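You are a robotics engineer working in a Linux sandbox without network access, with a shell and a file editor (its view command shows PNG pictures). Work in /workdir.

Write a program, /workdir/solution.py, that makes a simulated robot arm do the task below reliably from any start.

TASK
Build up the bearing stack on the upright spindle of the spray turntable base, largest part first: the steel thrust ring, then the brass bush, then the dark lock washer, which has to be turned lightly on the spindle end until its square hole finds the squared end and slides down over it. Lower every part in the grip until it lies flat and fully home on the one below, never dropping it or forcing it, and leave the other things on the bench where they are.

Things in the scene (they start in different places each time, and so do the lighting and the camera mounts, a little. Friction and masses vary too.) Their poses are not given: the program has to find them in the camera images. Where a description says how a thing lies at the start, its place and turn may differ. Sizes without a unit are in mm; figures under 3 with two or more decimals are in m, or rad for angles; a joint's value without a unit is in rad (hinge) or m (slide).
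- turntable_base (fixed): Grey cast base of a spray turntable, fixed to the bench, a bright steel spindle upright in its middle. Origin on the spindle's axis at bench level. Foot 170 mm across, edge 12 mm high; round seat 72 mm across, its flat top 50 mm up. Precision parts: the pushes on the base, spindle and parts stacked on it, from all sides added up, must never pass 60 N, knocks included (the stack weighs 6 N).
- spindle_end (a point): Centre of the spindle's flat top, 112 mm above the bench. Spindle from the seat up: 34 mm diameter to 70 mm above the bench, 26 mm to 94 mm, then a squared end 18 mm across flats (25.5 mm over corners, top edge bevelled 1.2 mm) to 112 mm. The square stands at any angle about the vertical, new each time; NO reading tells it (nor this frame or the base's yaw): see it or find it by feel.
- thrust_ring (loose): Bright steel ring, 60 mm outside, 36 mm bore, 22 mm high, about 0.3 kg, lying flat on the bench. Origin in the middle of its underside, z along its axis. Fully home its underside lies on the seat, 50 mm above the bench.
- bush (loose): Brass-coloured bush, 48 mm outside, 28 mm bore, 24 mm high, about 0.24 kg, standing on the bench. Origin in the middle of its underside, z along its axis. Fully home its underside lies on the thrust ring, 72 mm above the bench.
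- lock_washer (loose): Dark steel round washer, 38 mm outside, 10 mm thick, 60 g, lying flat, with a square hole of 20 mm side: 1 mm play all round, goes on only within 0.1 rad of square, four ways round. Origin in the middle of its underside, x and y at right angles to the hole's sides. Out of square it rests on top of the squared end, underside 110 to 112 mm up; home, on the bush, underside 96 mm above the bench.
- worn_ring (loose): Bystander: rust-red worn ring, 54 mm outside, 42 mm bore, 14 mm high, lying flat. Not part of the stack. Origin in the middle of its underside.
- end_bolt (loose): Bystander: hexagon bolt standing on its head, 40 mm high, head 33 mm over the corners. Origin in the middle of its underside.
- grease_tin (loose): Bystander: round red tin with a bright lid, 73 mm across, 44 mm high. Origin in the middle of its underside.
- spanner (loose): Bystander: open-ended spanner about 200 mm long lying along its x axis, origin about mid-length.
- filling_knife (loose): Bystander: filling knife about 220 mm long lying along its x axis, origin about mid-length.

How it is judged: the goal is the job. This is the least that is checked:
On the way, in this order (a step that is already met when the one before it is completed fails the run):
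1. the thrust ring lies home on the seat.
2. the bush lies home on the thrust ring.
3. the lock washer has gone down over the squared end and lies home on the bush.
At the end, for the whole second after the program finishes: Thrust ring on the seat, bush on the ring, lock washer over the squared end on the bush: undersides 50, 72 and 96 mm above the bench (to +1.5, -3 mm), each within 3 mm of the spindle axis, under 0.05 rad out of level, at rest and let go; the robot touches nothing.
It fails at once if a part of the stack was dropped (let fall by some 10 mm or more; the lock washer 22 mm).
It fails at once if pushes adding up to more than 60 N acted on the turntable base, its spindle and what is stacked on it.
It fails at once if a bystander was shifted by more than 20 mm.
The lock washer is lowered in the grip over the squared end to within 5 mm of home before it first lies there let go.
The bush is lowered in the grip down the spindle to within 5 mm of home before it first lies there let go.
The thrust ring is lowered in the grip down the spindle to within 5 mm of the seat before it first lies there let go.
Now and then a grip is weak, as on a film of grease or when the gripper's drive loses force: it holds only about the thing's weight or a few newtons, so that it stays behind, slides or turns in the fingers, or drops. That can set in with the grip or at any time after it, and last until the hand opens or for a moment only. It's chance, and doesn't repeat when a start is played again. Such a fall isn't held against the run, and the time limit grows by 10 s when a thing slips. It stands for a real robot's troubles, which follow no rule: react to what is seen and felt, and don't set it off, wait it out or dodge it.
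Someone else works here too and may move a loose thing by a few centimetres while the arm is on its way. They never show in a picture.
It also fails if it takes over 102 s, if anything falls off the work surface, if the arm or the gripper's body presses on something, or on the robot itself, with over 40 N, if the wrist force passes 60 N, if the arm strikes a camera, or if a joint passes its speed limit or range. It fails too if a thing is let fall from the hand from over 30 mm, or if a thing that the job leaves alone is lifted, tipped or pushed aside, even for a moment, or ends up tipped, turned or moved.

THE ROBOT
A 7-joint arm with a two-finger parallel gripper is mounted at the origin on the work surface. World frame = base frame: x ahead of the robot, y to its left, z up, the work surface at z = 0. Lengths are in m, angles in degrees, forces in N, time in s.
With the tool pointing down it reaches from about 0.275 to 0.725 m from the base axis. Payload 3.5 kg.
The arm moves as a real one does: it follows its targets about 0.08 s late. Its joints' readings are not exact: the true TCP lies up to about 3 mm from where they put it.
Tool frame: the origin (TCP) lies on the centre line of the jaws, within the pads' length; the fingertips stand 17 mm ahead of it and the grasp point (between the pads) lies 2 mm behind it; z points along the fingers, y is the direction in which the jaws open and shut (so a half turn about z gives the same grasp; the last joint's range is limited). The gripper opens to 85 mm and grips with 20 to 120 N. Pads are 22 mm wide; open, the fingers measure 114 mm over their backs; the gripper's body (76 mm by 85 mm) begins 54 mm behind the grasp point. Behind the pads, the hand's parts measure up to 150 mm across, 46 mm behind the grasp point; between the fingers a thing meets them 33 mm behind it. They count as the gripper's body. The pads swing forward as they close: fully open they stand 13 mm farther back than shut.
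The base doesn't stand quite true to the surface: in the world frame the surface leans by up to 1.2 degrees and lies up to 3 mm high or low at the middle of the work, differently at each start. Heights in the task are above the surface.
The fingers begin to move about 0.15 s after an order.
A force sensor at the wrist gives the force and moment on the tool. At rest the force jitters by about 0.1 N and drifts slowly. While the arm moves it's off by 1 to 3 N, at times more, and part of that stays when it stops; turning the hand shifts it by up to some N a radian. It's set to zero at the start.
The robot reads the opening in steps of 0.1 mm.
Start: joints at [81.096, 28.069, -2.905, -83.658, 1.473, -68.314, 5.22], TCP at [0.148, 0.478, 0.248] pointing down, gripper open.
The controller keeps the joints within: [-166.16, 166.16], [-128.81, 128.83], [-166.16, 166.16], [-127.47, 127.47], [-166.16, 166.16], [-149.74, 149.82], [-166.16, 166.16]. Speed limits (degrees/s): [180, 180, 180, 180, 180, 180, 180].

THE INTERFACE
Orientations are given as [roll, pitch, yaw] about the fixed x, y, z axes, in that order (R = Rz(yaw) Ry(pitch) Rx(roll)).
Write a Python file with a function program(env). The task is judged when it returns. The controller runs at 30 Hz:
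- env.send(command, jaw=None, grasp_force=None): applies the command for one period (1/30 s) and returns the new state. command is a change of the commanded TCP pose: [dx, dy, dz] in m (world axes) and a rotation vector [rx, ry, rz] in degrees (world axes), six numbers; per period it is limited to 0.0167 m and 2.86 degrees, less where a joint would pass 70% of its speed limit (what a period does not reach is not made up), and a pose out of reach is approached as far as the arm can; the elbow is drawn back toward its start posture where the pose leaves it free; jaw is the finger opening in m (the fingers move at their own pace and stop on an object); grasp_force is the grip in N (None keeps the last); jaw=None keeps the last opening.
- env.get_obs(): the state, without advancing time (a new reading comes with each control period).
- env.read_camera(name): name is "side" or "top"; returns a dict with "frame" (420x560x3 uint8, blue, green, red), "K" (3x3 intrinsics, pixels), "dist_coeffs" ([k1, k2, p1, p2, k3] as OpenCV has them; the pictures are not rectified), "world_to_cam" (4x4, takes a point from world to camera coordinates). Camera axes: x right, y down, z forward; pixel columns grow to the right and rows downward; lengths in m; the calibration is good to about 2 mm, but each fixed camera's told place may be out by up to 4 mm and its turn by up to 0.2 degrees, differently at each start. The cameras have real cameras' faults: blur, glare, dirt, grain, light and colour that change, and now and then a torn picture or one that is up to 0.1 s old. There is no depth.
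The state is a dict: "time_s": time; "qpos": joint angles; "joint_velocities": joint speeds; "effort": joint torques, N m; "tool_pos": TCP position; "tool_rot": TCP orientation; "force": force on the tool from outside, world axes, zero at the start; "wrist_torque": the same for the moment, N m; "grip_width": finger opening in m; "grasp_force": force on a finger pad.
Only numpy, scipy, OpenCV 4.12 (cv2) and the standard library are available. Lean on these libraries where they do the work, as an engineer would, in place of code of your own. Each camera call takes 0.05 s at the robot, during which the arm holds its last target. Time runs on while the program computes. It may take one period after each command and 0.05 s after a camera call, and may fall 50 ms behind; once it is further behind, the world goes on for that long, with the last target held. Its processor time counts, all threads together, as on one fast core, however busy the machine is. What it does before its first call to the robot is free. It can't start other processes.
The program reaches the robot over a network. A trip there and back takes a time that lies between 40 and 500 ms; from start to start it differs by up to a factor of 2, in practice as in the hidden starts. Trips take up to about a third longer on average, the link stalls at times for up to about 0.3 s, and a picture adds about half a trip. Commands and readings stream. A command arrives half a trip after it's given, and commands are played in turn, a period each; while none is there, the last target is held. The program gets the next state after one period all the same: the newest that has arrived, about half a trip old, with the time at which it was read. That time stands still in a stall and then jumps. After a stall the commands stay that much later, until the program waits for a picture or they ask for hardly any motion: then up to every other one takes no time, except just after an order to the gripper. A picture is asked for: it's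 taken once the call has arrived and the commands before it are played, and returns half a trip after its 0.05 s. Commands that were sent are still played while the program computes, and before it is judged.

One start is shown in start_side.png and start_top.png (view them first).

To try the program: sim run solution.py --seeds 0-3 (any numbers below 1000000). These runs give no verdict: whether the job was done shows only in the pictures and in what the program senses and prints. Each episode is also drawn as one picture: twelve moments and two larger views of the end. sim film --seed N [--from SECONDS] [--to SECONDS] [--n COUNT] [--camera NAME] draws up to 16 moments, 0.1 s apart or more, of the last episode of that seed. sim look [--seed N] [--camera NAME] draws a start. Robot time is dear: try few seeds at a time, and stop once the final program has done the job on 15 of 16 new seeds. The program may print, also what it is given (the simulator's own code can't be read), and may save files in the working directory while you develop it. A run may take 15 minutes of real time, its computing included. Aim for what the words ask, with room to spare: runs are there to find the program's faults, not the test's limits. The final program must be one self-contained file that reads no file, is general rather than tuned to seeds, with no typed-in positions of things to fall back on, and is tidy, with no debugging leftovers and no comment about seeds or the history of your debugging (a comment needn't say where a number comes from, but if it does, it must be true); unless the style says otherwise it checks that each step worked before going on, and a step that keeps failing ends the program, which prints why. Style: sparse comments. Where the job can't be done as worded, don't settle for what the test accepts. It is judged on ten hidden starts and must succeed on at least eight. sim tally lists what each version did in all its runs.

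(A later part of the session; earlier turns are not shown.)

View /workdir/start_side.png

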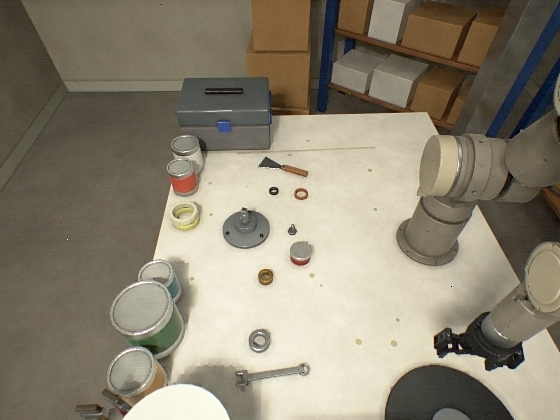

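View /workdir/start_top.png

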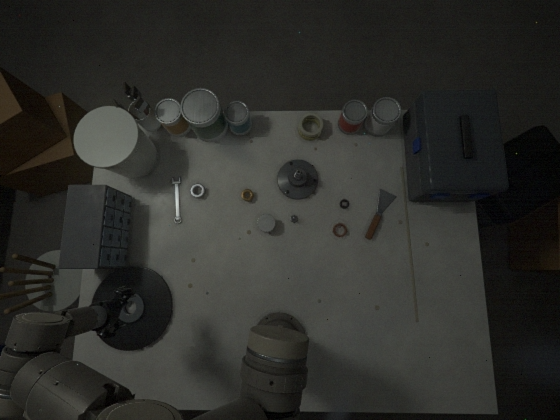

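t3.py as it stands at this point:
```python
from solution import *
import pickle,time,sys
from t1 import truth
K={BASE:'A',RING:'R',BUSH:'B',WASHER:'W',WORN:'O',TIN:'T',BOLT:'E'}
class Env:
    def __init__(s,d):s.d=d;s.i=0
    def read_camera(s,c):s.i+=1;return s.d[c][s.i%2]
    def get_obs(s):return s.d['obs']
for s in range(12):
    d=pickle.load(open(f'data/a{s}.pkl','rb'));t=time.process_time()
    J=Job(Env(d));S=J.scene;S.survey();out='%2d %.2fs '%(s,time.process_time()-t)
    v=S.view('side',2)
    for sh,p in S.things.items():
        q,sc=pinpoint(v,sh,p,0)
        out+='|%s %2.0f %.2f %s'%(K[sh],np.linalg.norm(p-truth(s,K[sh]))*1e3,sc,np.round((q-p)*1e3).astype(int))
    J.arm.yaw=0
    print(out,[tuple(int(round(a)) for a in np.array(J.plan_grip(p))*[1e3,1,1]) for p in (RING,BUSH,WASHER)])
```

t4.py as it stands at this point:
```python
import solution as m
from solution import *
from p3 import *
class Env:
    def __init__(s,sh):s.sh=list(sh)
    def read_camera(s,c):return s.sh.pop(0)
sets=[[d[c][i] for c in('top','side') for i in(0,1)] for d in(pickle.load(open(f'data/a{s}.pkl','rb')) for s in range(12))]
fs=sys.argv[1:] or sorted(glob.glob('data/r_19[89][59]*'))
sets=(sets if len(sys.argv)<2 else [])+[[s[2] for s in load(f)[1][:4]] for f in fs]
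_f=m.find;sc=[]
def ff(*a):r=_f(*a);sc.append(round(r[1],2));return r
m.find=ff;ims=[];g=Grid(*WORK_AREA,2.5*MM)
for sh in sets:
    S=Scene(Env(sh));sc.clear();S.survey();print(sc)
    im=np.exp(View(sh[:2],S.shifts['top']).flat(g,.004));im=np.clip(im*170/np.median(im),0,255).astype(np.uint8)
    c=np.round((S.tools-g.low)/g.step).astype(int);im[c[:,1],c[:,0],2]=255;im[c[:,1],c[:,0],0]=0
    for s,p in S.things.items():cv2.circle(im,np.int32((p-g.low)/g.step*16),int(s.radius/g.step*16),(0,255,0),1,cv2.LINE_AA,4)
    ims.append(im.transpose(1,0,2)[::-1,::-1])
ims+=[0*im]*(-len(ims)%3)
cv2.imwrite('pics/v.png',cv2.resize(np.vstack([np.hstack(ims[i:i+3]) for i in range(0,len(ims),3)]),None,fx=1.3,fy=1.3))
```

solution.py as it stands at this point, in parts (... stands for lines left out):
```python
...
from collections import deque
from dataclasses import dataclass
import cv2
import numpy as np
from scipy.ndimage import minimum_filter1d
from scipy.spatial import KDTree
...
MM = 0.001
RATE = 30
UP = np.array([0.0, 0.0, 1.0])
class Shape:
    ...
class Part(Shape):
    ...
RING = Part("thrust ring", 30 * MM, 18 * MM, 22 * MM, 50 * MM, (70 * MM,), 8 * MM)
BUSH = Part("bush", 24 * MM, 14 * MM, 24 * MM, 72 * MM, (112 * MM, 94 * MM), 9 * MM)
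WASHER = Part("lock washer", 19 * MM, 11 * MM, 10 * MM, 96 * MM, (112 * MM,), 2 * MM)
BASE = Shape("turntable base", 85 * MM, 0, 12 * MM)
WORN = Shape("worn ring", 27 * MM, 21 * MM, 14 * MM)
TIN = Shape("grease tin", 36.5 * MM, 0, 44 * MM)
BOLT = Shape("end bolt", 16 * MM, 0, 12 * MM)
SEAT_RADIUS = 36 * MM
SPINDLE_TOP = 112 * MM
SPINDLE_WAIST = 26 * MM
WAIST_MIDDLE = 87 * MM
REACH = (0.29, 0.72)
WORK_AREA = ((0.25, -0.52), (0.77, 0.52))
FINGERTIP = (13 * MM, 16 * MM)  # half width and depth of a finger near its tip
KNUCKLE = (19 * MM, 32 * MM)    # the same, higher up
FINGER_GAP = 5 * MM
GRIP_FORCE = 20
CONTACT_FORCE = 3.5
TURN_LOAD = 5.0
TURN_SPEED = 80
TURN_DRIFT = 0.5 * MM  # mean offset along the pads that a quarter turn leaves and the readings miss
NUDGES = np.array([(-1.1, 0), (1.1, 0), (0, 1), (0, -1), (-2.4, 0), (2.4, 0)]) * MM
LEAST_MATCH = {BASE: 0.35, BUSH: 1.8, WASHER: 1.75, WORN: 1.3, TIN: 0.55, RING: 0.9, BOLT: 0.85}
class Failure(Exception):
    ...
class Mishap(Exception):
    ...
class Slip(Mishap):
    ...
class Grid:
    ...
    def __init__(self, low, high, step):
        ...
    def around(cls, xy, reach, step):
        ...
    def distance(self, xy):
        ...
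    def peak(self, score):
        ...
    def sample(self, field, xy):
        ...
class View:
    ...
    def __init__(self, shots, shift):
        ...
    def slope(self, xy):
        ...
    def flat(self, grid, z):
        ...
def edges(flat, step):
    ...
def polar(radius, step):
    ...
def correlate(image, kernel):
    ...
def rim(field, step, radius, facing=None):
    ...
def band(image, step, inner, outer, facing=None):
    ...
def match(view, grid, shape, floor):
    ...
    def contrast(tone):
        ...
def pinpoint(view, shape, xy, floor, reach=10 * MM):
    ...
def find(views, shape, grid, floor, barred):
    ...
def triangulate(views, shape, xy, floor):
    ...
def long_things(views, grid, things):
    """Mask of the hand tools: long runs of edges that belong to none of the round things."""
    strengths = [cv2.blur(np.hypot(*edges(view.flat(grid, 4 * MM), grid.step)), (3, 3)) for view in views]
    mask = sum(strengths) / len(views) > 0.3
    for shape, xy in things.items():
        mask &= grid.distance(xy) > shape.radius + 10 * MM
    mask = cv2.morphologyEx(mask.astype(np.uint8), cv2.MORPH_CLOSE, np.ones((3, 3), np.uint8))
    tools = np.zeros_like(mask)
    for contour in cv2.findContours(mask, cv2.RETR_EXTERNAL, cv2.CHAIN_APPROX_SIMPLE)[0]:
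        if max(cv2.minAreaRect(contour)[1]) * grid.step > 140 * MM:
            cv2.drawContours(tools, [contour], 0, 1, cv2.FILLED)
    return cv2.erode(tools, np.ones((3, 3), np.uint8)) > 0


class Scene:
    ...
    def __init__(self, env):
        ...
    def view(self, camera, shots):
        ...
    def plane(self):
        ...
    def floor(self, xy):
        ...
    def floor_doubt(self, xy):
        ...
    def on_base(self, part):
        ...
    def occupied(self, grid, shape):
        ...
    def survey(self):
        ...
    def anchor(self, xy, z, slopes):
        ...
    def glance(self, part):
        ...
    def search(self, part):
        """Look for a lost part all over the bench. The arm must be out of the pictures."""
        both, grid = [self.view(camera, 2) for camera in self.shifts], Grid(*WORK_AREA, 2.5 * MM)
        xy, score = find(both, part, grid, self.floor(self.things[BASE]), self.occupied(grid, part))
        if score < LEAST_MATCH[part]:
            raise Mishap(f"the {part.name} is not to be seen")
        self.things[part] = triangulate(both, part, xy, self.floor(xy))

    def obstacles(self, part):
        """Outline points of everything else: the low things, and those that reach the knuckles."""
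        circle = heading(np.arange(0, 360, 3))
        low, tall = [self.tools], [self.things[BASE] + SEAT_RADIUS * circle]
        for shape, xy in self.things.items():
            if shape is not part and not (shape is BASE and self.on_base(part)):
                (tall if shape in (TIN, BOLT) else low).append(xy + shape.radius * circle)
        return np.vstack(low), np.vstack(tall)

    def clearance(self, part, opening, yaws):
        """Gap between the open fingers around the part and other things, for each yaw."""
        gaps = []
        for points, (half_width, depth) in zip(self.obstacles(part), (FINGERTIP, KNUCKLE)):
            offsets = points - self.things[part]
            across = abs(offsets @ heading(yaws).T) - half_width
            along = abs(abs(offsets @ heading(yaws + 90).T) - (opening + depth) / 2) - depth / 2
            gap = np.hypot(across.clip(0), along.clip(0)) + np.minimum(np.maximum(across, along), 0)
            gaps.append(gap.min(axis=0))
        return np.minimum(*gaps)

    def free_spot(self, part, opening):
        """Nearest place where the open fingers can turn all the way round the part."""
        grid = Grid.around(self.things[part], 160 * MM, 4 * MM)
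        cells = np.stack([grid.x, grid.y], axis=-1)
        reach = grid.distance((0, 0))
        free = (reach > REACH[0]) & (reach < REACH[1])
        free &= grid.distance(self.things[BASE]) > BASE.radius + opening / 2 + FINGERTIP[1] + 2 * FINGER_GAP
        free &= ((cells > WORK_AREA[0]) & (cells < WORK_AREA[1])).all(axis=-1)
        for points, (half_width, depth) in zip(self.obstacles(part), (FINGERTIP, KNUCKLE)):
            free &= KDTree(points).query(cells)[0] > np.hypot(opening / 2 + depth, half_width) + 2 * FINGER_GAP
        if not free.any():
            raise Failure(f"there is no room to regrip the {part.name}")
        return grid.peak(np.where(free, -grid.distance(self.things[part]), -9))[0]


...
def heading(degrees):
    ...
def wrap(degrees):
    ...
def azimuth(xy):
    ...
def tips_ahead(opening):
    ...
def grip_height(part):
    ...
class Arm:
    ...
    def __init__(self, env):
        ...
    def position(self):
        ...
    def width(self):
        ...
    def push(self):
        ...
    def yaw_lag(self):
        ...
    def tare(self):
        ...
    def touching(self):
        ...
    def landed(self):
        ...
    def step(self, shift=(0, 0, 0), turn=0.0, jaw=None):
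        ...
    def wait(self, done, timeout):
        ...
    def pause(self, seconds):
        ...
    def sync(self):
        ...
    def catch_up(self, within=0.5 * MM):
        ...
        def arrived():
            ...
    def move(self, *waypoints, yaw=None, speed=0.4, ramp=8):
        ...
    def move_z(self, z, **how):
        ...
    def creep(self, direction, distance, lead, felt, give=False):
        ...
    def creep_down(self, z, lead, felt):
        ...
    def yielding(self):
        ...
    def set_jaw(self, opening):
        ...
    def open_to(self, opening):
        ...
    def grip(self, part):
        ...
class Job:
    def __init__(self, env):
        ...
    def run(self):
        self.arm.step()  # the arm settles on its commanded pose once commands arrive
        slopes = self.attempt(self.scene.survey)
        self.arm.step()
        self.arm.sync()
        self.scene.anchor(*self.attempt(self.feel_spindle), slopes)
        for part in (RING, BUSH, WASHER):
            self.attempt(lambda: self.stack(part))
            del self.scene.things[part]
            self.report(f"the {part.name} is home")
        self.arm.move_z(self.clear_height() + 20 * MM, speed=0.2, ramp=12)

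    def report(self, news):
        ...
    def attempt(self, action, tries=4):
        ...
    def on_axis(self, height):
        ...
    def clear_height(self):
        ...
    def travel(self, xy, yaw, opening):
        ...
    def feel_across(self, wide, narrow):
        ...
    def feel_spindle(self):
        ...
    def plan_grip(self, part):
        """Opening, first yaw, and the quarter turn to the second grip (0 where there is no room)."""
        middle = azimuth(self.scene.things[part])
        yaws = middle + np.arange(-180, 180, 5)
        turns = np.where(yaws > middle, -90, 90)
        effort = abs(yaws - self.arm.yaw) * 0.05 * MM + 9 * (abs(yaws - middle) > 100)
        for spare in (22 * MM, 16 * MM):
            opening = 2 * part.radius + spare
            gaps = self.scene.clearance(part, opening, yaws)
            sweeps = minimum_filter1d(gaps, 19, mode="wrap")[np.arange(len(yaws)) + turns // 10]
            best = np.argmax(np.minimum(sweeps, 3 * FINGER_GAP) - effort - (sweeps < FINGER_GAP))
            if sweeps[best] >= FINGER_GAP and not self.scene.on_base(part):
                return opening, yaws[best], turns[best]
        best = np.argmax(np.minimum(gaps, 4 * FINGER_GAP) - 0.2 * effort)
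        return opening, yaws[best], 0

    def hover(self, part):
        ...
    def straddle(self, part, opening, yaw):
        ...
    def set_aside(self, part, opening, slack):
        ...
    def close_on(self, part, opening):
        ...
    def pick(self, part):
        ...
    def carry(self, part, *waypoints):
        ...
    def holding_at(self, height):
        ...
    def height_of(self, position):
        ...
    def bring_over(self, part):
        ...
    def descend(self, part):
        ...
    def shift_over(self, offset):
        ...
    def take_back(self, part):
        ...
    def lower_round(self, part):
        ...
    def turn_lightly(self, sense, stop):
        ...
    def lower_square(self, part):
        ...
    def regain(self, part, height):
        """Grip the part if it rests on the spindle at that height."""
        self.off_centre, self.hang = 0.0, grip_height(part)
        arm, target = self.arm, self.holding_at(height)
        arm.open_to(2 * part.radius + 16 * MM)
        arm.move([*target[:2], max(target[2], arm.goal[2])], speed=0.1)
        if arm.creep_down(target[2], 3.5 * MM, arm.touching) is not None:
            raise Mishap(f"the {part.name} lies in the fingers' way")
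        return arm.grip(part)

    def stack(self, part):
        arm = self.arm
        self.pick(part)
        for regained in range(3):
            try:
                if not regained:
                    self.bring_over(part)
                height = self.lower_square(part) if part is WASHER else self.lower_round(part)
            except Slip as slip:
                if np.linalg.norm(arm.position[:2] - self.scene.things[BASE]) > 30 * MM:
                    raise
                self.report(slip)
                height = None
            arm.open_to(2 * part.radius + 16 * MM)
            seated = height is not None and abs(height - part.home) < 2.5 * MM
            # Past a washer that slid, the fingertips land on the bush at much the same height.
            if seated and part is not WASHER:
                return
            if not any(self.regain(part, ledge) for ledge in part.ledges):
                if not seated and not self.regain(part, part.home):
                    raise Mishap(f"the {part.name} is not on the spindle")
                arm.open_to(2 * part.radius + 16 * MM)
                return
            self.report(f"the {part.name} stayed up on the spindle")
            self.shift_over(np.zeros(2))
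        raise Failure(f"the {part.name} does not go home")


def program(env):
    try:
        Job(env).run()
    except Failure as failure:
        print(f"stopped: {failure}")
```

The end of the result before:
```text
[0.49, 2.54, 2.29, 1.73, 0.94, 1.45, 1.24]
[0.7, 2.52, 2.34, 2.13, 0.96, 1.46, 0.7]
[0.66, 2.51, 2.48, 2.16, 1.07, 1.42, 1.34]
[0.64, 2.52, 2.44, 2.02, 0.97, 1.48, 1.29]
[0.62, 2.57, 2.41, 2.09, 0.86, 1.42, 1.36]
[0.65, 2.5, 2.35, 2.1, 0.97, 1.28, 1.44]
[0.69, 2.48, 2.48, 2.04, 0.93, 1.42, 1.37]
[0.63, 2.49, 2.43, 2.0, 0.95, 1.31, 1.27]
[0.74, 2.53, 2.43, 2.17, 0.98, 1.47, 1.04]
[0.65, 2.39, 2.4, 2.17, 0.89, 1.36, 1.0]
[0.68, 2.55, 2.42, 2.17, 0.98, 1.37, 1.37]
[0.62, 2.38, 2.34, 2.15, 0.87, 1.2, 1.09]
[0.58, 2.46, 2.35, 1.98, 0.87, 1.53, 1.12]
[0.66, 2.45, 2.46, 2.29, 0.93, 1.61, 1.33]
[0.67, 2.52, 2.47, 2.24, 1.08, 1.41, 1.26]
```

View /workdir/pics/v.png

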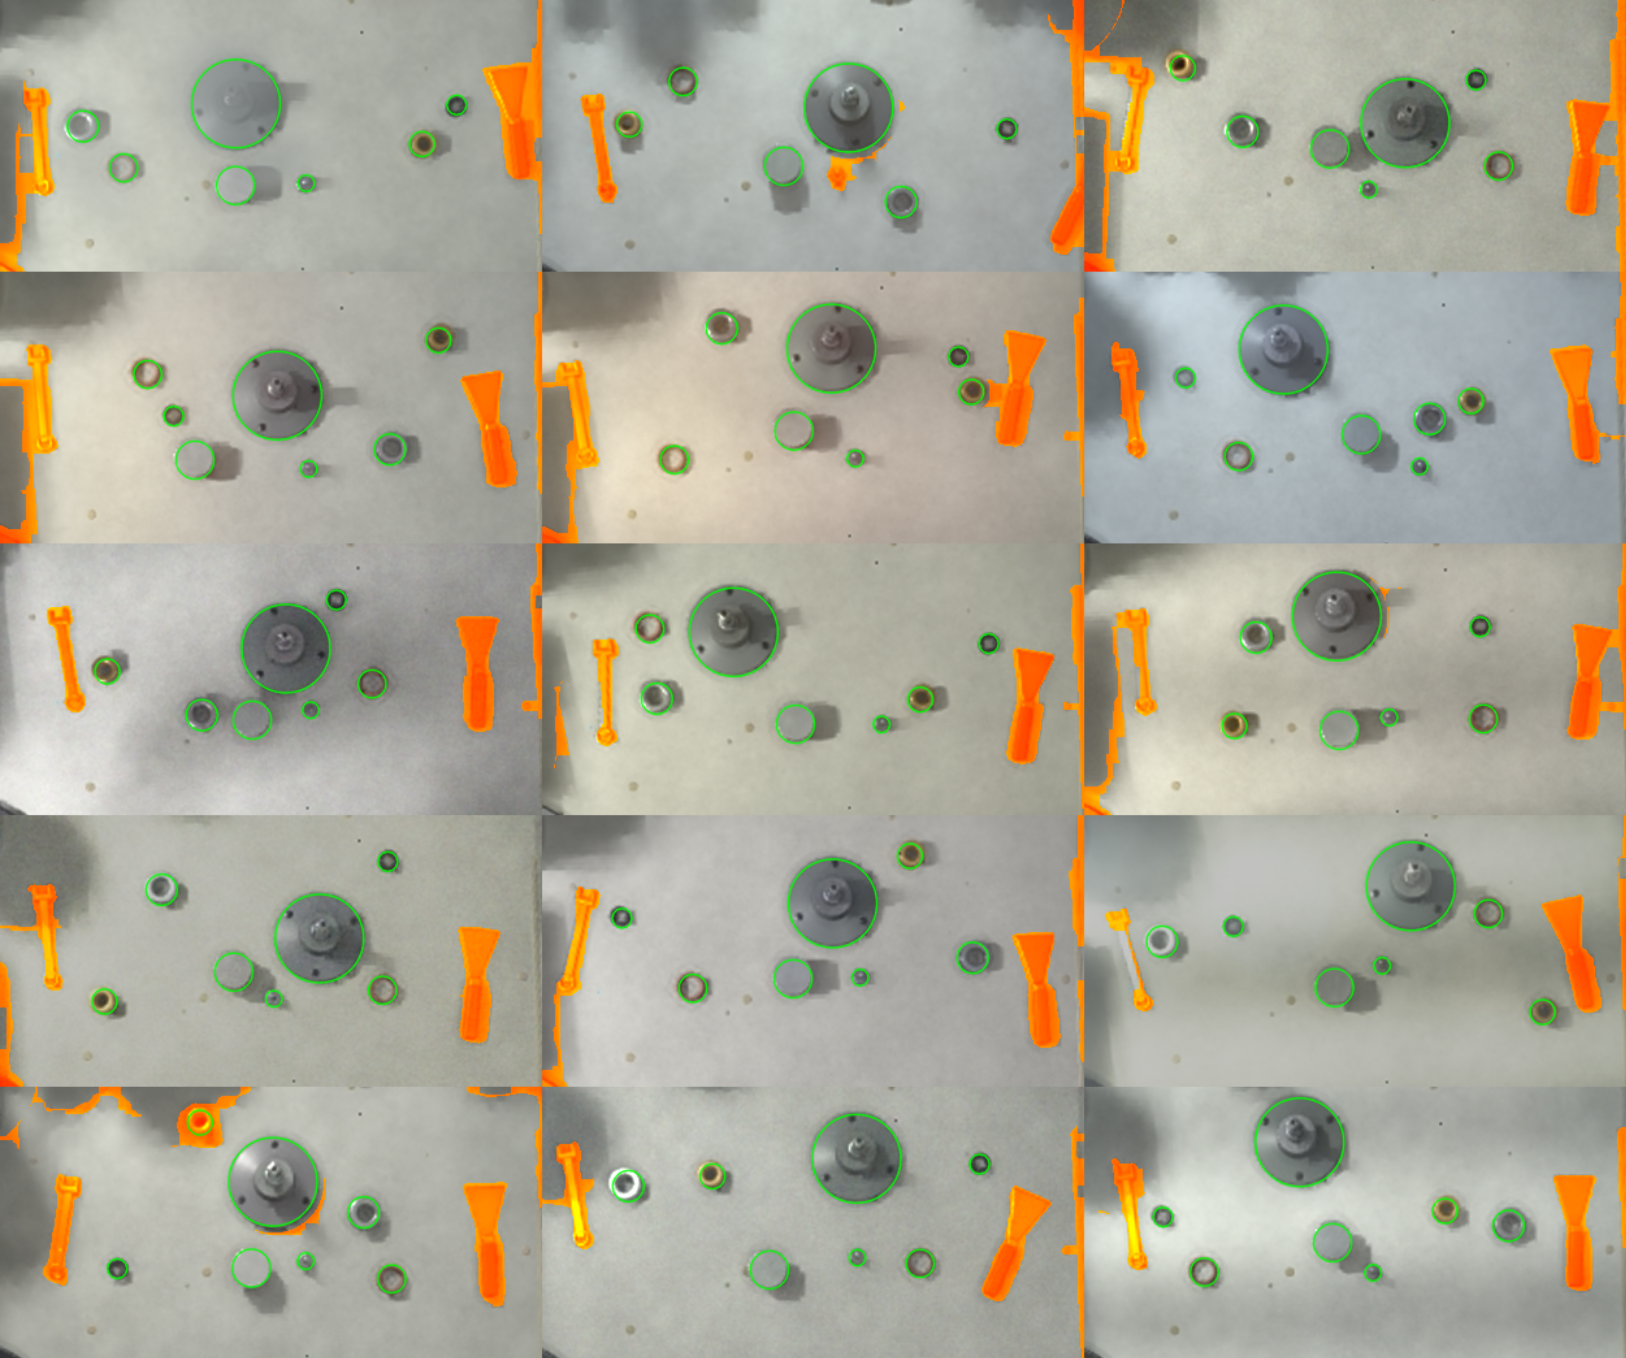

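```bash
cd /workdir; python3 - <<'E'
s=open('solution.py').read()
def R(a,b):
    global s
    assert s.count(a)==1,(a,s.count(a));s=s.replace(a,b)
R('''    for shape, xy in things.items():
        mask &= grid.distance(xy) > shape.radius + 10 * MM
    mask = cv2.morphologyEx(mask.astype(np.uint8), cv2.MORPH_CLOSE''','''    apart = np.all([grid.distance(xy) > 1.1 * shape.radius + 10 * MM for shape, xy in things.items()], axis=0)
    mask = cv2.morphologyEx((mask & apart).astype(np.uint8), cv2.MORPH_CLOSE''')
R("return cv2.erode(tools, np.ones((3, 3), np.uint8)) > 0","return (cv2.erode(tools, np.ones((3, 3), np.uint8)) > 0) & apart")
i=s.index("    def obstacles(self");j=s.index("    def free_spot")
s=s[:i]+'''    def obstacles(self, part):
        """Outline points of everything else, in groups, each with the finger section that could hit it."""
        circle = heading(np.arange(0, 360, 3))
        groups = [(self.things[BASE] + SEAT_RADIUS * circle, KNUCKLE)]
        if len(self.tools):
            groups.append((self.tools, FINGERTIP))
        for shape, xy in self.things.items():
            if shape is not part and not (shape is BASE and self.on_base(part)):
                groups.append((xy + shape.radius * circle, KNUCKLE if shape in (TIN, BOLT) else FINGERTIP))
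        return groups

    def clearance(self, part, opening, yaws):
        """Gaps between the open fingers around the part and each obstacle (rows) at each yaw."""
        gaps = []
        for points, (half_width, depth) in self.obstacles(part):
            offsets = points - self.things[part]
            across = abs(offsets @ heading(yaws).T) - half_width
            along = abs(abs(offsets @ heading(yaws + 90).T) - (opening + depth) / 2) - depth / 2
            gap = np.hypot(across.clip(0), along.clip(0)) + np.minimum(np.maximum(across, along), 0)
            gaps.append(gap.min(axis=0))
        return np.array(gaps)

'''+s[j:]
R("for points, (half_width, depth) in zip(self.obstacles(part), (FINGERTIP, KNUCKLE)):","for points, (half_width, depth) in self.obstacles(part):")
R("KDTree(points).query(cells)[0] > np.hypot(opening / 2 + depth, half_width) + 2 * FINGER_GAP","KDTree(points).query(cells, distance_upper_bound=room)[0] > room")
R("            free &= KDTree","            room = np.hypot(opening / 2 + depth, half_width) + 2 * FINGER_GAP\n            free &= KDTree")
R('''minimum_filter1d(gaps, 19, mode="wrap")''','''minimum_filter1d(gaps.min(axis=0), 19, mode="wrap")''')
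R("np.argmax(np.minimum(gaps, 4 * FINGER_GAP) - 0.2 * effort)","np.argmax(-np.exp(-gaps / FINGER_GAP).sum(axis=0) - 20 * effort - 1000 * out_of_range)")
R('''        effort = abs(yaws - self.arm.yaw) * 0.05 * MM + 9 * (abs(yaws - middle) > 100)
''','''        effort = abs(yaws - self.arm.yaw) * 0.05 * MM
        out_of_range = abs(yaws - middle) > 100
''')
R("- effort - (sweeps < FINGER_GAP))","- effort - (sweeps < FINGER_GAP) - 2 * out_of_range)")
R("- 20 * effort","- 10 * effort")
R('''            self.attempt(lambda: self.stack(part))
            del self.scene.things[part]
            self.report(f"the {part.name} is home")
''','''            evidence = self.attempt(lambda: self.stack(part))
            del self.scene.things[part]
            self.report(f"the {part.name} is home: {evidence}")
''')
i=s.index("    def stack(self");j=s.index("def program(env)")
s=s[:i]+'''    def stack(self, part):
        """Put the part home on the spindle; returns what shows that it is there."""
        arm, opening = self.arm, 2 * part.radius + RELEASE_SPARE
        self.pick(part)
        for regained in range(3):
            try:
                if not regained:
                    self.bring_over(part)
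                height = self.lower_square(part) if part is WASHER else self.lower_round(part)
            except Slip as slip:
                if np.linalg.norm(arm.position[:2] - self.scene.things[BASE]) > SEAT_RADIUS:
                    raise
                self.report(slip)
                height = None
            arm.open_to(opening)
            seated = height is not None and -HOME_TOLERANCE / 2 < height - part.home < HOME_TOLERANCE
            # Past a washer that slid, the fingertips land on the bush at much the same height.
            doubtful = not seated or part is WASHER
            if doubtful and any(self.regain(part, ledge) for ledge in part.ledges):
                self.report(f"the {part.name} stayed up on the spindle")
                self.shift_over(np.zeros(2))
            elif seated or self.regain(part, part.home):
                arm.open_to(opening)
                return f"it landed {height / MM:.1f} mm up" if seated else "the fingers found it there"
            else:
                raise Mishap(f"the {part.name} is not on the spindle")
        raise Failure(f"the {part.name} does not go home")


'''+s[j:]
R("arm.open_to(2 * part.radius + 16 * MM)","arm.open_to(2 * part.radius + RELEASE_SPARE)")
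R("GRIP_FORCE = 20","RELEASE_SPARE = 16 * MM\nGRIP_FORCE = 20")
open('solution.py','w').write(s)
E
python3 t3.py | sed 's/|.*\[(/ [(/'; python3 t4.py | head -3; cat solution.py
```

```text
 0 0.72s  [(82, 34, 90), (70, 0, -90), (60, -2, -90)]
 1 0.75s  [(82, 1, -90), (64, 89, 0), (60, 0, -90)]
 2 0.67s  [(82, -2, 90), (70, 127, -90), (60, -1, -90)]
 3 0.81s  [(82, 2, -90), (70, -2, -90), (60, -19, 90)]
 4 0.75s  [(82, 0, 90), (64, 71, 0), (60, -25, 90)]
 5 0.76s  [(76, 14, -90), (70, -18, -90), (60, 0, 90)]
 6 0.94s  [(76, 57, 0), (70, 1, 90), (60, -1, -90)]
 7 0.74s  [(82, 2, 90), (70, -4, -90), (54, -130, 90)]
 8 0.90s  [(82, -2, 90), (70, -1, 90), (60, -1, -90)]
 9 0.74s  [(82, -1, 90), (70, -2, 90), (60, 2, -90)]
10 0.75s  [(82, -2, -90), (70, 0, -90), (60, 18, 90)]
11 0.80s  [(76, 135, -90), (70, -8, -90), (60, -2, 90)]
[0.49, 2.54, 2.29, 1.73, 0.94, 1.45, 1.24]
[0.7, 2.52, 2.34, 2.13, 0.96, 1.46, 1.13]
[0.66, 2.51, 2.48, 2.16, 1.07, 1.42, 1.34]
"""Stack the thrust ring, the bush and the lock washer on the turntable spindle.

The cameras place things to a few millimetres. The rest is done by touch: the
fingers feel for the spindle's axis and top, and each part is centred in the
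hand by gripping it twice, a quarter turn apart.
"""
from collections import deque
from dataclasses import dataclass

import cv2
import numpy as np
from scipy.ndimage import minimum_filter1d
from scipy.spatial import KDTree

cv2.setNumThreads(1)

MM = 0.001
RATE = 30
UP = np.array([0.0, 0.0, 1.0])


@dataclass(frozen=True)
class Shape:
    name: str
    radius: float
    bore: float
    height: float


@dataclass(frozen=True)
class Part(Shape):
    home: float    # height of the underside when fully home
    ledges: tuple  # heights at which it can catch on the way down
    tip: float     # height of the fingertips above the underside in the grip


RING = Part("thrust ring", 30 * MM, 18 * MM, 22 * MM, 50 * MM, (70 * MM,), 8 * MM)
BUSH = Part("bush", 24 * MM, 14 * MM, 24 * MM, 72 * MM, (112 * MM, 94 * MM), 9 * MM)
WASHER = Part("lock washer", 19 * MM, 11 * MM, 10 * MM, 96 * MM, (112 * MM,), 2 * MM)
BASE = Shape("turntable base", 85 * MM, 0, 12 * MM)
WORN = Shape("worn ring", 27 * MM, 21 * MM, 14 * MM)
TIN = Shape("grease tin", 36.5 * MM, 0, 44 * MM)
BOLT = Shape("end bolt", 16 * MM, 0, 12 * MM)

SEAT_RADIUS = 36 * MM
SPINDLE_TOP = 112 * MM
SPINDLE_WAIST = 26 * MM
WAIST_MIDDLE = 87 * MM
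HOME_TOLERANCE = 2.5 * MM
LEDGE_TOLERANCE = 4 * MM
REACH = (0.29, 0.72)
WORK_AREA = ((0.25, -0.52), (0.77, 0.52))
FINGERTIP = (13 * MM, 16 * MM)  # half width and depth of a finger near its tip
KNUCKLE = (19 * MM, 32 * MM)    # the same, higher up
FINGER_GAP = 5 * MM
RELEASE_SPARE = 16 * MM
GRIP_FORCE = 20
CONTACT_FORCE = 3.5
TURN_LOAD = 5.0
TURN_SPEED = 80
TURN_DRIFT = 0.5 * MM  # mean offset along the pads that a quarter turn leaves and the readings miss
NUDGES = np.array([(-1.1, 0), (1.1, 0), (0, 1), (0, -1), (-2.4, 0), (2.4, 0)]) * MM
LEAST_MATCH = {BASE: 0.35, BUSH: 1.8, WASHER: 1.75, WORN: 1.3, TIN: 0.55, RING: 0.9, BOLT: 0.85}


class Failure(Exception):
    """A step cannot be done and the job has to stop."""


class Mishap(Exception):
    """A step went wrong but may be tried again."""


class Slip(Mishap):
    """The held part has left the fingers."""


# ---------------------------------------------------------------- seeing

class Grid:
    """A regular raster over the bench."""

    def __init__(self, low, high, step):
        self.low, self.step = np.asarray(low, float), step
        self.size = tuple(int(n) + 1 for n in np.round((np.asarray(high) - low) / step))
        self.x, self.y = np.meshgrid(*(self.low[i] + step * np.arange(self.size[i]) for i in (0, 1)))

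    @classmethod
    def around(cls, xy, reach, step):
        return cls(np.asarray(xy) - reach, np.asarray(xy) + reach, step)

    def distance(self, xy):
        return np.hypot(self.x - xy[0], self.y - xy[1])

    def peak(self, score):
        i = np.unravel_index(np.argmax(score), score.shape)
        return np.array([self.x[i], self.y[i]]), float(score[i])

    def sample(self, field, xy):
        cell = np.clip(np.round((xy - self.low) / self.step).astype(int), 0, np.array(self.size) - 1)
        return field[cell[..., 1], cell[..., 0]]


class View:
    """Log-brightness picture of one camera; `shift` is its measured error on the bench."""

    def __init__(self, shots, shift):
        self.K, self.dist, self.pose = (shots[0][k] for k in ("K", "dist_coeffs", "world_to_cam"))
        self.shift = shift
        self.eye = -self.pose[:3, :3].T @ self.pose[:3, 3]
        frames = [np.log(shot["frame"].astype(np.float32) + 8) for shot in shots]
        self.image = sum(frames) / len(frames)

    def slope(self, xy):
        """How far a thing's apparent place moves per unit of height assumed for it."""
        return (self.eye[:2] - xy) / self.eye[2]

    def flat(self, grid, z):
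        R, t = self.pose[:3, :3], self.pose[:3, 3]
        corner = R @ [*(grid.low - self.shift), z] + t
        H = np.column_stack([R[:, 0] * grid.step, R[:, 1] * grid.step, corner])
        maps = cv2.initUndistortRectifyMap(self.K, self.dist, np.linalg.inv(H), np.eye(3), grid.size, cv2.CV_32FC1)
        return cv2.remap(self.image, *maps, cv2.INTER_CUBIC, borderMode=cv2.BORDER_REPLICATE)


def edges(flat, step):
    """Edge direction as (cos 2a, sin 2a), of length near 1 on any clear edge."""
    smooth = cv2.GaussianBlur(flat, (0, 0), 1.5 * MM / step)
    gx, gy = (cv2.Sobel(smooth, -1, *order, scale=MM / step / 8) for order in ((1, 0), (0, 1)))
    mean = np.full((1, 3), 1 / 3, np.float32)
    xx, yy, xy = (cv2.transform(a, mean) for a in (gx * gx, gy * gy, gx * gy))
    total = xx + yy + max(3 * float(np.median((xx + yy)[::3, ::3])), 0.018 ** 2)
    return (xx - yy) / total, 2 * xy / total


def polar(radius, step):
    n = int(radius / step) + 1
    x, y = np.meshgrid(*[np.arange(-n, n + 1) * step] * 2)
    return np.hypot(x, y), np.arctan2(y, x)


def correlate(image, kernel):
    n = len(kernel) // 2
    padded = cv2.copyMakeBorder(image, n, n, n, n, cv2.BORDER_REPLICATE)
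    return cv2.matchTemplate(padded, kernel.astype(np.float32), cv2.TM_CCORR)


def rim(field, step, radius, facing=None):
    """Mean agreement of the edges with a circle, or with its side that faces a direction."""
    r, a = polar(radius + 3 * MM, step)
    w = np.clip(1 - abs(r - radius) / (3 * MM), 0, 1)
    if facing is not None:
        w *= np.cos(a - facing) > 0.2
    w /= w.sum()
    return correlate(field[0], w * np.cos(2 * a)) + correlate(field[1], w * np.sin(2 * a))


def band(image, step, inner, outer, facing=None):
    r, a = polar(outer, step)
    w = (r >= inner) & (r <= outer)
    if facing is not None:
        w &= np.cos(a - facing) > 0.6
    return correlate(image, w / w.sum())


def match(view, grid, shape, floor):
    """Scores for the shape standing at each cell: by its outline, and by its colours."""
    step = grid.step
    top = view.flat(grid, floor + shape.height)
    field = edges(top, step)
    outline = rim(field, step, shape.radius)
    if shape is BASE:
        return outline, 0
    slope = view.slope(np.array([grid.x.mean(), grid.y.mean()]))
    facing = np.arctan2(slope[1], slope[0])
    foot = view.flat(grid, floor)
    near, far = rim(edges(foot, step), step, shape.radius, facing), rim(field, step, shape.radius, facing + np.pi)
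    outline = 0.5 * outline + 0.45 * (near + far)
    if shape.bore:
        outline += 0.6 * rim(field, step, shape.bore)

    def contrast(tone):
        face = band(tone, step, shape.bore + MM, shape.radius - MM)
        return face - band(tone, step, shape.radius + 8 * MM, shape.radius + 20 * MM)

    blue, green, red = cv2.split(top)
    if shape is TIN:
        wall = foot[..., 2] - foot[..., 1]
        wall = band(wall, step, shape.radius - 12 * MM, shape.radius, facing) - band(red - green, step, 0, 28 * MM)
        return outline, 2 * np.clip(wall, 0, 0.3) - np.clip(2 * band(np.hypot(*field), step, 0, 26 * MM), 0, 0.6)
    if shape is BOLT:
        return outline, np.clip(-contrast(green), 0, 0.4)
    hole = band(green, step, 0, shape.bore - 4 * MM) - band(green, step, shape.bore + MM, shape.radius - MM)
    if shape is BUSH:
        return outline, 3 * np.minimum(contrast(green - blue), 0.25) + np.clip(-hole, -0.3, 0.3)
    if shape is WASHER:
        return outline, np.clip(-contrast(green), 0, 0.5) + np.clip(hole, -0.3, 0.3)
    if shape is WORN:
        return outline, 2 * np.minimum(contrast(red - green), 0.2) + np.clip(hole, -0.3, 0.3)
    return outline, np.clip(-hole, -0.3, 0.2) - 2 * np.clip(contrast(red - blue) - 0.25, 0, 0.3)


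def pinpoint(view, shape, xy, floor, reach=10 * MM):
    grid = Grid.around(xy, shape.radius + reach + 22 * MM, MM)
    outline, colour = match(view, grid, shape, floor)
    found, _ = grid.peak(np.where(grid.distance(xy) <= reach, outline + 0.5 * colour, -9))
    return found, float(grid.sample(outline + colour, found))


def find(views, shape, grid, floor, barred):
    """Best place for the shape in all views together, outside the barred cells."""
    scores = [sum(match(view, grid, shape, floor)) for view in views]
    slack = cv2.getStructuringElement(cv2.MORPH_ELLIPSE, (5, 5))
    score = sum(cv2.dilate(s, slack) + 0.1 * s for s in scores) / (1.1 * len(views))
    return grid.peak(np.where(barred, -9, score))


def triangulate(views, shape, xy, floor):
    """Place on the bench that suits all views, allowing for a few millimetres of height."""
    rows, seen = [[0, 0, 0.4]], [0]
    for view in views:
        rows.extend(np.column_stack([np.eye(2), -view.slope(xy)]))
        seen.extend(pinpoint(view, shape, xy, floor)[0])
    return np.linalg.lstsq(np.array(rows), np.array(seen), rcond=None)[0][:2]


def long_things(views, grid, things):
    """Mask of the hand tools: long runs of edges that belong to none of the round things."""
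    strengths = [cv2.blur(np.hypot(*edges(view.flat(grid, 4 * MM), grid.step)), (3, 3)) for view in views]
    mask = (np.mean(strengths, axis=0) > 0.3) | (np.max(strengths, axis=0) > 0.55)
    apart = np.all([grid.distance(xy) > 1.1 * shape.radius + 10 * MM for shape, xy in things.items()], axis=0)
    mask = cv2.morphologyEx((mask & apart).astype(np.uint8), cv2.MORPH_CLOSE, np.ones((3, 3), np.uint8))
    tools = np.zeros_like(mask)
    for contour in cv2.findContours(mask, cv2.RETR_EXTERNAL, cv2.CHAIN_APPROX_SIMPLE)[0]:
        if max(cv2.minAreaRect(contour)[1]) * grid.step > 170 * MM:
            cv2.drawContours(tools, [contour], 0, 1, cv2.FILLED)
    tools = cv2.morphologyEx(tools, cv2.MORPH_CLOSE, np.ones((7, 7), np.uint8))
    return (cv2.erode(tools, np.ones((3, 3), np.uint8)) > 0) & apart


class Scene:
    """What is known of the bench: its height, and where the loose things and the tools lie."""

    def __init__(self, env):
        self.env = env
        self.shifts = {"top": np.zeros(2), "side": np.zeros(2)}
        self.things = {}
        self.tools = np.empty((0, 2))
        self.touches = []

    def view(self, camera, shots):
        return View([self.env.read_camera(camera) for _ in range(shots)], self.shifts[camera])

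    def plane(self):
        """Height at the base and slopes of the bench, with their covariance, from the touches."""
        information, weighted = np.diag(np.array([3 * MM, 0.011, 0.011]) ** -2), np.zeros(3)
        for xy, z in self.touches:
            row = np.r_[1, xy - self.things[BASE]] / (0.7 * MM)
            information = information + np.outer(row, row)
            weighted += row * z / (0.7 * MM)
        covariance = np.linalg.inv(information)
        return covariance @ weighted, covariance

    def floor(self, xy):
        return self.plane()[0] @ np.r_[1, xy - self.things[BASE]]

    def floor_doubt(self, xy):
        row = np.r_[1, xy - self.things[BASE]]
        return 1.5 * MM + 2 * np.sqrt(row @ self.plane()[1] @ row)

    def on_base(self, part):
        return np.linalg.norm(self.things[part] - self.things[BASE]) < BASE.radius + part.radius - 5 * MM

    def occupied(self, grid, shape):
        """Cells where the shape cannot be. A dropped part may lie on the base's foot."""
        barred = np.zeros(grid.x.shape, bool)
        for other, xy in self.things.items():
            if other is not shape:
                radius = SEAT_RADIUS if other is BASE and shape in self.things else other.radius
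                barred |= grid.distance(xy) < radius + 0.5 * shape.radius
        return barred

    def survey(self):
        """Find everything. The arm must be out of the pictures."""
        views = {camera: self.view(camera, 2) for camera in self.shifts}
        both, grid = list(views.values()), Grid(*WORK_AREA, 2.5 * MM)
        self.things = {}
        xy, score = find(both, BASE, grid, 0, False)
        if score < LEAST_MATCH[BASE]:
            raise Mishap("the turntable base is not to be seen")
        seen = {camera: pinpoint(view, BASE, xy, 0, 14 * MM)[0] for camera, view in views.items()}
        self.things[BASE] = np.mean(list(seen.values()), axis=0)
        for camera, view in views.items():
            view.shift = view.shift + self.things[BASE] - seen[camera]
            self.shifts[camera] = view.shift
        for shape in (BUSH, WASHER, WORN, TIN, RING, BOLT):
            barred = self.occupied(grid, shape)
            if shape is BOLT:
                tools = long_things(both, grid, self.things)
                self.tools = np.column_stack([grid.x[tools], grid.y[tools]])
                barred |= cv2.dilate(tools.astype(np.uint8), np.ones((9, 9), np.uint8)) > 0
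            xy, score = find(both, shape, grid, 0, barred)
            if score >= LEAST_MATCH[shape]:
                self.things[shape] = triangulate(both, shape, xy, 0)
            elif isinstance(shape, Part):
                raise Mishap(f"the {shape.name} is not to be seen")
        return {camera: view.slope(self.things[BASE]) for camera, view in views.items()}

    def anchor(self, xy, z, slopes):
        """Correct the cameras by the base's place and height as found by touch."""
        error = xy - self.things[BASE]
        self.things = {shape: place + error for shape, place in self.things.items()}
        self.tools = self.tools + error
        self.shifts = {camera: shift + error - slopes[camera] * z for camera, shift in self.shifts.items()}
        self.touches.append((xy, z))

    def glance(self, part):
        """With the hand above the part, follow it if it has moved; False if it is not in sight."""
        view, known = self.view("side", 2), self.things[part]
        grid, floor = Grid.around(known, 110 * MM, 2 * MM), self.floor(known)
        xy, score = find([view], part, grid, floor, self.occupied(grid, part) | (grid.distance(known) > 75 * MM))
        if score < LEAST_MATCH[part]:
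            return False
        xy, _ = pinpoint(view, part, xy, floor)
        if np.linalg.norm(xy - known) > 10 * MM:
            self.things[part] = xy
        return True

    def search(self, part):
        """Look for a lost part all over the bench. The arm must be out of the pictures."""
        both, grid = [self.view(camera, 2) for camera in self.shifts], Grid(*WORK_AREA, 2.5 * MM)
< truncated lines 347-565 >
        self.arm, self.scene = Arm(env), Scene(env)
        self.parked = self.arm.goal[:2], self.arm.yaw
        self.off_centre = 0.0  # of the held part, along the pads
        self.hang = 0.0        # of its underside below the TCP

    def run(self):
        self.arm.step()  # the arm settles on its commanded pose once commands arrive
        slopes = self.attempt(self.scene.survey)
        self.arm.step()
        self.arm.sync()
        self.scene.anchor(*self.attempt(self.feel_spindle), slopes)
        for part in (RING, BUSH, WASHER):
            evidence = self.attempt(lambda: self.stack(part))
            del self.scene.things[part]
            self.report(f"the {part.name} is home: {evidence}")
        self.arm.move_z(self.clear_height() + 20 * MM, speed=0.2, ramp=12)

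    def report(self, news):
        print(f"{self.arm.state['time_s']:.1f} s: {news}")

    def attempt(self, action, tries=4):
        for _ in range(tries):
            try:
                return action()
            except Mishap as mishap:
                self.report(mishap)
                reason = mishap
        raise Failure(f"{reason} ({tries} tries)")

    def on_axis(self, height):
        """Point on the spindle's axis, which leans with the bench."""
        z, *slopes = self.scene.plane()[0]
        return np.r_[self.scene.things[BASE] - np.array(slopes) * (height - WAIST_MIDDLE), z + height]

    def clear_height(self):
        return self.on_axis(SPINDLE_TOP + 35 * MM)[2]

    def travel(self, xy, yaw, opening):
        """Go up clear of the spindle, then over to xy."""
        arm, z = self.arm, self.clear_height()
        climb = [[*arm.goal[:2], z + 12 * MM]] if arm.goal[2] < z - MM else []
        arm.move(*climb, [*xy, z], yaw=yaw, ramp=12)
        arm.set_jaw(opening)

    # ---- the spindle

    def feel_across(self, wide, narrow):
        """Centre the jaws on the spindle's waist by touching it with each pad in turn."""
        arm = self.arm
        axis = np.r_[heading(arm.yaw + 90), 0]
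        centres = []
        for sign, opening, lead in ((1, wide, 5 * MM), (-1, narrow, 2.5 * MM)):
            arm.open_to(opening)
            arm.wait(lambda: not arm.touching(), 1.0)
            contact = arm.creep(sign * axis, opening / 2, lead, arm.touching)
            if contact is None:
                raise Mishap("the fingers do not feel the spindle")
            centres.append(contact @ axis - sign * (arm.width - SPINDLE_WAIST) / 2)
            arm.move(arm.goal + axis * (np.mean(centres) - arm.goal @ axis), speed=0.1, ramp=5)
        if abs(centres[0] - centres[1]) > 1.5 * MM:
            raise Mishap("what the fingers feel is not the spindle's waist")
        arm.set_jaw(wide)

    def feel_spindle(self):
        """Axis of the spindle and height of the bench under it."""
        arm, wide, narrow, shut = self.arm, 54 * MM, 33 * MM, 4 * MM
        seen = self.scene.things[BASE]
        self.travel(seen, azimuth(seen) + 45, wide)
        arm.catch_up(3 * MM)
        arm.move_z(WAIST_MIDDLE - 5 * MM + tips_ahead(narrow), speed=0.1)
        arm.catch_up()
        self.feel_across(wide, narrow)
        arm.move(arm.goal, yaw=arm.yaw - 90, ramp=4)
        arm.catch_up()
        self.feel_across(wide, narrow)
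        centre, on_top = arm.goal[:2], SPINDLE_TOP + tips_ahead(shut)
        arm.move_z(on_top + 9 * MM, speed=0.2)
        arm.open_to(shut)
        contact = arm.creep_down(on_top - 11 * MM, 1.8 * MM, arm.touching)
        if contact is None:
            raise Mishap("the fingers do not feel the spindle's top")
        return centre, contact[2] - on_top

    # ---- picking

    def plan_grip(self, part):
        """Opening, first yaw, and the quarter turn to the second grip (0 where there is no room)."""
        middle = azimuth(self.scene.things[part])
        yaws = middle + np.arange(-180, 180, 5)
        turns = np.where(yaws > middle, -90, 90)
        effort = abs(yaws - self.arm.yaw) * 0.05 * MM
        out_of_range = abs(yaws - middle) > 100
        for spare in (22 * MM, 16 * MM):
            opening = 2 * part.radius + spare
            gaps = self.scene.clearance(part, opening, yaws)
            sweeps = minimum_filter1d(gaps.min(axis=0), 19, mode="wrap")[np.arange(len(yaws)) + turns // 10]
            best = np.argmax(np.minimum(sweeps, 3 * FINGER_GAP) - effort - (sweeps < FINGER_GAP) - 2 * out_of_range)
            if sweeps[best] >= FINGER_GAP and not self.scene.on_base(part):
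                return opening, yaws[best], turns[best]
        best = np.argmax(-np.exp(-gaps / FINGER_GAP).sum(axis=0) - 10 * effort - 1000 * out_of_range)
        return opening, yaws[best], 0

    def hover(self, part):
        """Go above the part, a little behind it as the side camera sees it, and look again."""
        opening, yaw, _ = self.plan_grip(part)
        self.travel(self.scene.things[part] - [0, 25 * MM], yaw, opening)
        if not self.scene.glance(part):
            self.report(f"the {part.name} is not where it was")
            self.travel(*self.parked, opening)
            self.scene.search(part)
            self.travel(self.scene.things[part], self.plan_grip(part)[1], opening)

    def straddle(self, part, opening, yaw):
        """Bring the open fingers down around the part until they touch; returns that height."""
        arm, xy = self.arm, self.scene.things[part]
        floor, doubt = self.scene.floor(xy) + tips_ahead(opening), self.scene.floor_doubt(xy)
        if self.scene.on_base(part):
            floor, doubt = floor + BASE.height, doubt + 1.5 * BASE.height
        arm.set_jaw(opening)
        arm.move([*xy, arm.goal[2] - 10 * MM], yaw=yaw, ramp=5)
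        arm.move_z(floor + part.height + doubt, speed=0.3, ramp=12)
        arm.catch_up(2 * MM)
        contact = arm.creep_down(floor + doubt, 3.2 * MM, arm.touching)
        if contact is None:
            contact = arm.creep_down(floor - doubt - 4 * MM, 2 * MM, arm.touching)
        if contact is None or contact[2] > floor + doubt + 3 * MM:
            raise Mishap(f"the fingers did not come down on the bench beside the {part.name}")
        return contact[2] - tips_ahead(opening)

    def set_aside(self, part, opening, slack):
        """Stand the held part on the nearest free spot; `slack` is how low it may hang."""
        arm, xy = self.arm, self.scene.free_spot(part, opening)
        down = self.scene.floor(xy) + grip_height(part)
        z = max(arm.goal[2] + 25 * MM, down + 55 * MM)
        self.carry(part, [*arm.goal[:2], z], [*xy, z], [*xy, down + slack])
        self.scene.things[part] = xy
        if arm.creep_down(down - slack, 1.5 * MM, arm.landed) is None:
            self.report(f"the {part.name} slid in the fingers")
        arm.open_to(opening)

    def close_on(self, part, opening):
        if not self.arm.grip(part):
            self.arm.open_to(opening)
            raise Mishap(f"the fingers did not close on the {part.name}")

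    def pick(self, part):
        """Grip twice, a quarter turn apart, which leaves the part centred in the hand."""
        arm, scene = self.arm, self.scene
        self.hover(part)
        opening, yaw, turn = self.plan_grip(part)
        floor = self.straddle(part, opening, yaw)
        arm.move_z(floor + grip_height(part), ramp=6)
        self.close_on(part, opening)
        if scene.on_base(part):
            self.set_aside(part, opening, 12 * MM)
            raise Mishap(f"the {part.name} had to be lifted off the base first")
        scene.touches.append((scene.things[part], floor))
        if turn:
            arm.open_to(opening)
        else:
            self.set_aside(part, opening, 4 * MM)
            turn = -90 if arm.yaw > azimuth(arm.goal) else 90
        let_go = arm.last_touch
        arm.move(arm.goal, yaw=arm.yaw + turn, ramp=4)
        self.close_on(part, opening)
        self.off_centre = (let_go - arm.position)[:2] @ heading(arm.yaw) + TURN_DRIFT
        self.hang = arm.position[2] - scene.floor(scene.things[part])

    def carry(self, part, *waypoints):
        arm = self.arm
        try:
            arm.move(*waypoints, speed=0.35, ramp=12)
            arm.catch_up()
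        except Slip:
            self.scene.things[part] = arm.position[:2]
            raise
        arm.pause(0.1)
        arm.tare()

    # ---- stacking

    def holding_at(self, height):
        """TCP position that puts the held part on the spindle with its underside at that height."""
        return self.on_axis(height) + [*(-self.off_centre * heading(self.arm.yaw)), self.hang]

    def height_of(self, position):
        return position[2] - self.holding_at(0)[2]

    def bring_over(self, part):
        over = self.holding_at(SPINDLE_TOP + part.height - part.tip)
        back = (self.arm.goal - over) * [1, 1, 0]
        near = over + back * min(80 * MM / np.linalg.norm(back), 1) + UP * 12 * MM
        self.carry(part, self.arm.goal + UP * 65 * MM, near, over)

    def descend(self, part):
        """Lower the held part, slowly wherever it could land; returns the height where it did."""
        arm = self.arm
        stages = [(part.ledges[0] + part.height - part.tip, 7 * MM)]
        for ledge in part.ledges:
            stages += [(ledge + 2 * MM, 3.5 * MM), (ledge - 4 * MM, MM) if part is WASHER else (ledge - 2 * MM, 2.2 * MM)]
        stages += [(part.home + HOME_TOLERANCE, 3.5 * MM), (part.home - 4 * MM, 0.9 * MM)]
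        for height, lead in stages:
            distance = self.height_of(arm.goal) - height
            if distance > 0:
                down = self.on_axis(0) - self.on_axis(1)
                contact = arm.creep(down / np.linalg.norm(down), distance, lead, arm.landed, give=True)
                if contact is not None:
                    return self.height_of(contact)
        return None

    def ease_down(self, part):
        """Descend, and wherever the bore binds short of home let the hand give way and go on."""
        height = self.descend(part)
        while height is not None and part.home + HOME_TOLERANCE < height < part.ledges[-1] - LEDGE_TOLERANCE:
            self.arm.step(UP * 0.3 * MM)
            for _ in range(RATE // 2):
                self.arm.step(*self.arm.yielding())
            before, height = height, self.descend(part)
            if height is not None and height > before - 0.5 * MM:
                break
        return height

    def shift_over(self, offset):
        """Lift the part off what it rests on and move it to an offset from the axis, in hand axes."""
        arm = self.arm
        arm.move_z(arm.goal[2] + 1.5 * MM, ramp=4)
        xy = self.holding_at(self.height_of(arm.goal))[:2] + offset @ heading(arm.yaw + np.array([0, 90]))
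        arm.move([*xy, arm.goal[2]], ramp=4)
        arm.wait(lambda: not arm.landed(), 0.6)
        arm.pause(0.3)

    def take_back(self, part):
        self.arm.move_z(self.holding_at(SPINDLE_TOP + 15 * MM)[2], speed=0.04)
        self.set_aside(part, 2 * part.radius + 22 * MM, 12 * MM)
        raise Mishap(f"the {part.name} would not go down the spindle")

    def lower_round(self, part):
        nudges = iter(NUDGES)
        while (height := self.ease_down(part)) is not None and height > part.ledges[-1] - LEDGE_TOLERANCE:
            self.report(f"the {part.name} caught {height / MM:.0f} mm up")
            nudge = next(nudges, None)
            if nudge is None:
                self.take_back(part)
            self.shift_over(nudge)
        return height

    def turn_lightly(self, sense, stop):
        """Turn under a light load until the load falls away or the yaw `stop` is reached."""
        arm = self.arm
        arm.wait(lambda: arm.push[2] > TURN_LOAD - 1, 0.1)
        while sense * (stop - arm.yaw) > 0:
            jammed = -sense * arm.twist > 0.12
            if jammed:
                arm.step(turn=-arm.yaw_lag - 2 * sense)
            if jammed or arm.push[2] < TURN_LOAD / 2:
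                return
            lift = np.clip(arm.push[2] - TURN_LOAD, -2, 10) * 0.12 * MM / RATE
            turn = sense * np.clip(6 - abs(arm.yaw_lag), 0, 0.75)
            orbit = self.off_centre * (heading(arm.yaw) - heading(arm.yaw + turn))
            arm.step(np.r_[orbit, lift] + arm.yielding()[0], turn)

    def lower_square(self, part):
        arm = self.arm
        for nudge in (*NUDGES[:2], None):
            sense = -1 if arm.yaw > azimuth(arm.goal) else 1
            stop = arm.yaw + sense * 105
            for _ in range(20):
                height = self.ease_down(part)
                if height is None or height < SPINDLE_TOP - LEDGE_TOLERANCE:
                    return height
                if sense * (stop - arm.yaw) <= 0:
                    break
                self.turn_lightly(sense, stop)
            if nudge is None:
                self.take_back(part)
            self.shift_over(nudge)

    def regain(self, part, height):
        """Grip the part if it rests on the spindle at that height."""
        self.off_centre, self.hang = 0.0, grip_height(part)
        arm, target = self.arm, self.holding_at(height)
        arm.open_to(2 * part.radius + RELEASE_SPARE)
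        arm.move([*target[:2], max(target[2], arm.goal[2])], speed=0.1)
        if arm.creep_down(target[2], 3.5 * MM, arm.touching) is not None:
            raise Mishap(f"the {part.name} lies in the fingers' way")
        return arm.grip(part)

    def stack(self, part):
        """Put the part home on the spindle; returns what shows that it is there."""
        arm, opening = self.arm, 2 * part.radius + RELEASE_SPARE
        self.pick(part)
        for regained in range(3):
            try:
                if not regained:
                    self.bring_over(part)
                height = self.lower_square(part) if part is WASHER else self.lower_round(part)
            except Slip as slip:
                if np.linalg.norm(arm.position[:2] - self.scene.things[BASE]) > SEAT_RADIUS:
                    raise
                self.report(slip)
                height = None
            arm.open_to(opening)
            seated = height is not None and -HOME_TOLERANCE / 2 < height - part.home < HOME_TOLERANCE
            # Past a washer that slid, the fingertips land on the bush at much the same height.
            doubtful = not seated or part is WASHER
            if doubtful and any(self.regain(part, ledge) for ledge in part.ledges):
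                self.report(f"the {part.name} stayed up on the spindle")
                self.shift_over(np.zeros(2))
            elif seated or self.regain(part, part.home):
                arm.open_to(opening)
                return f"it landed {height / MM:.1f} mm up" if seated else "the fingers found it there"
            else:
                raise Mishap(f"the {part.name} is not on the spindle")
        raise Failure(f"the {part.name} does not go home")


def program(env):
    try:
        Job(env).run()
    except Failure as failure:
        print(f"stopped: {failure}")
```

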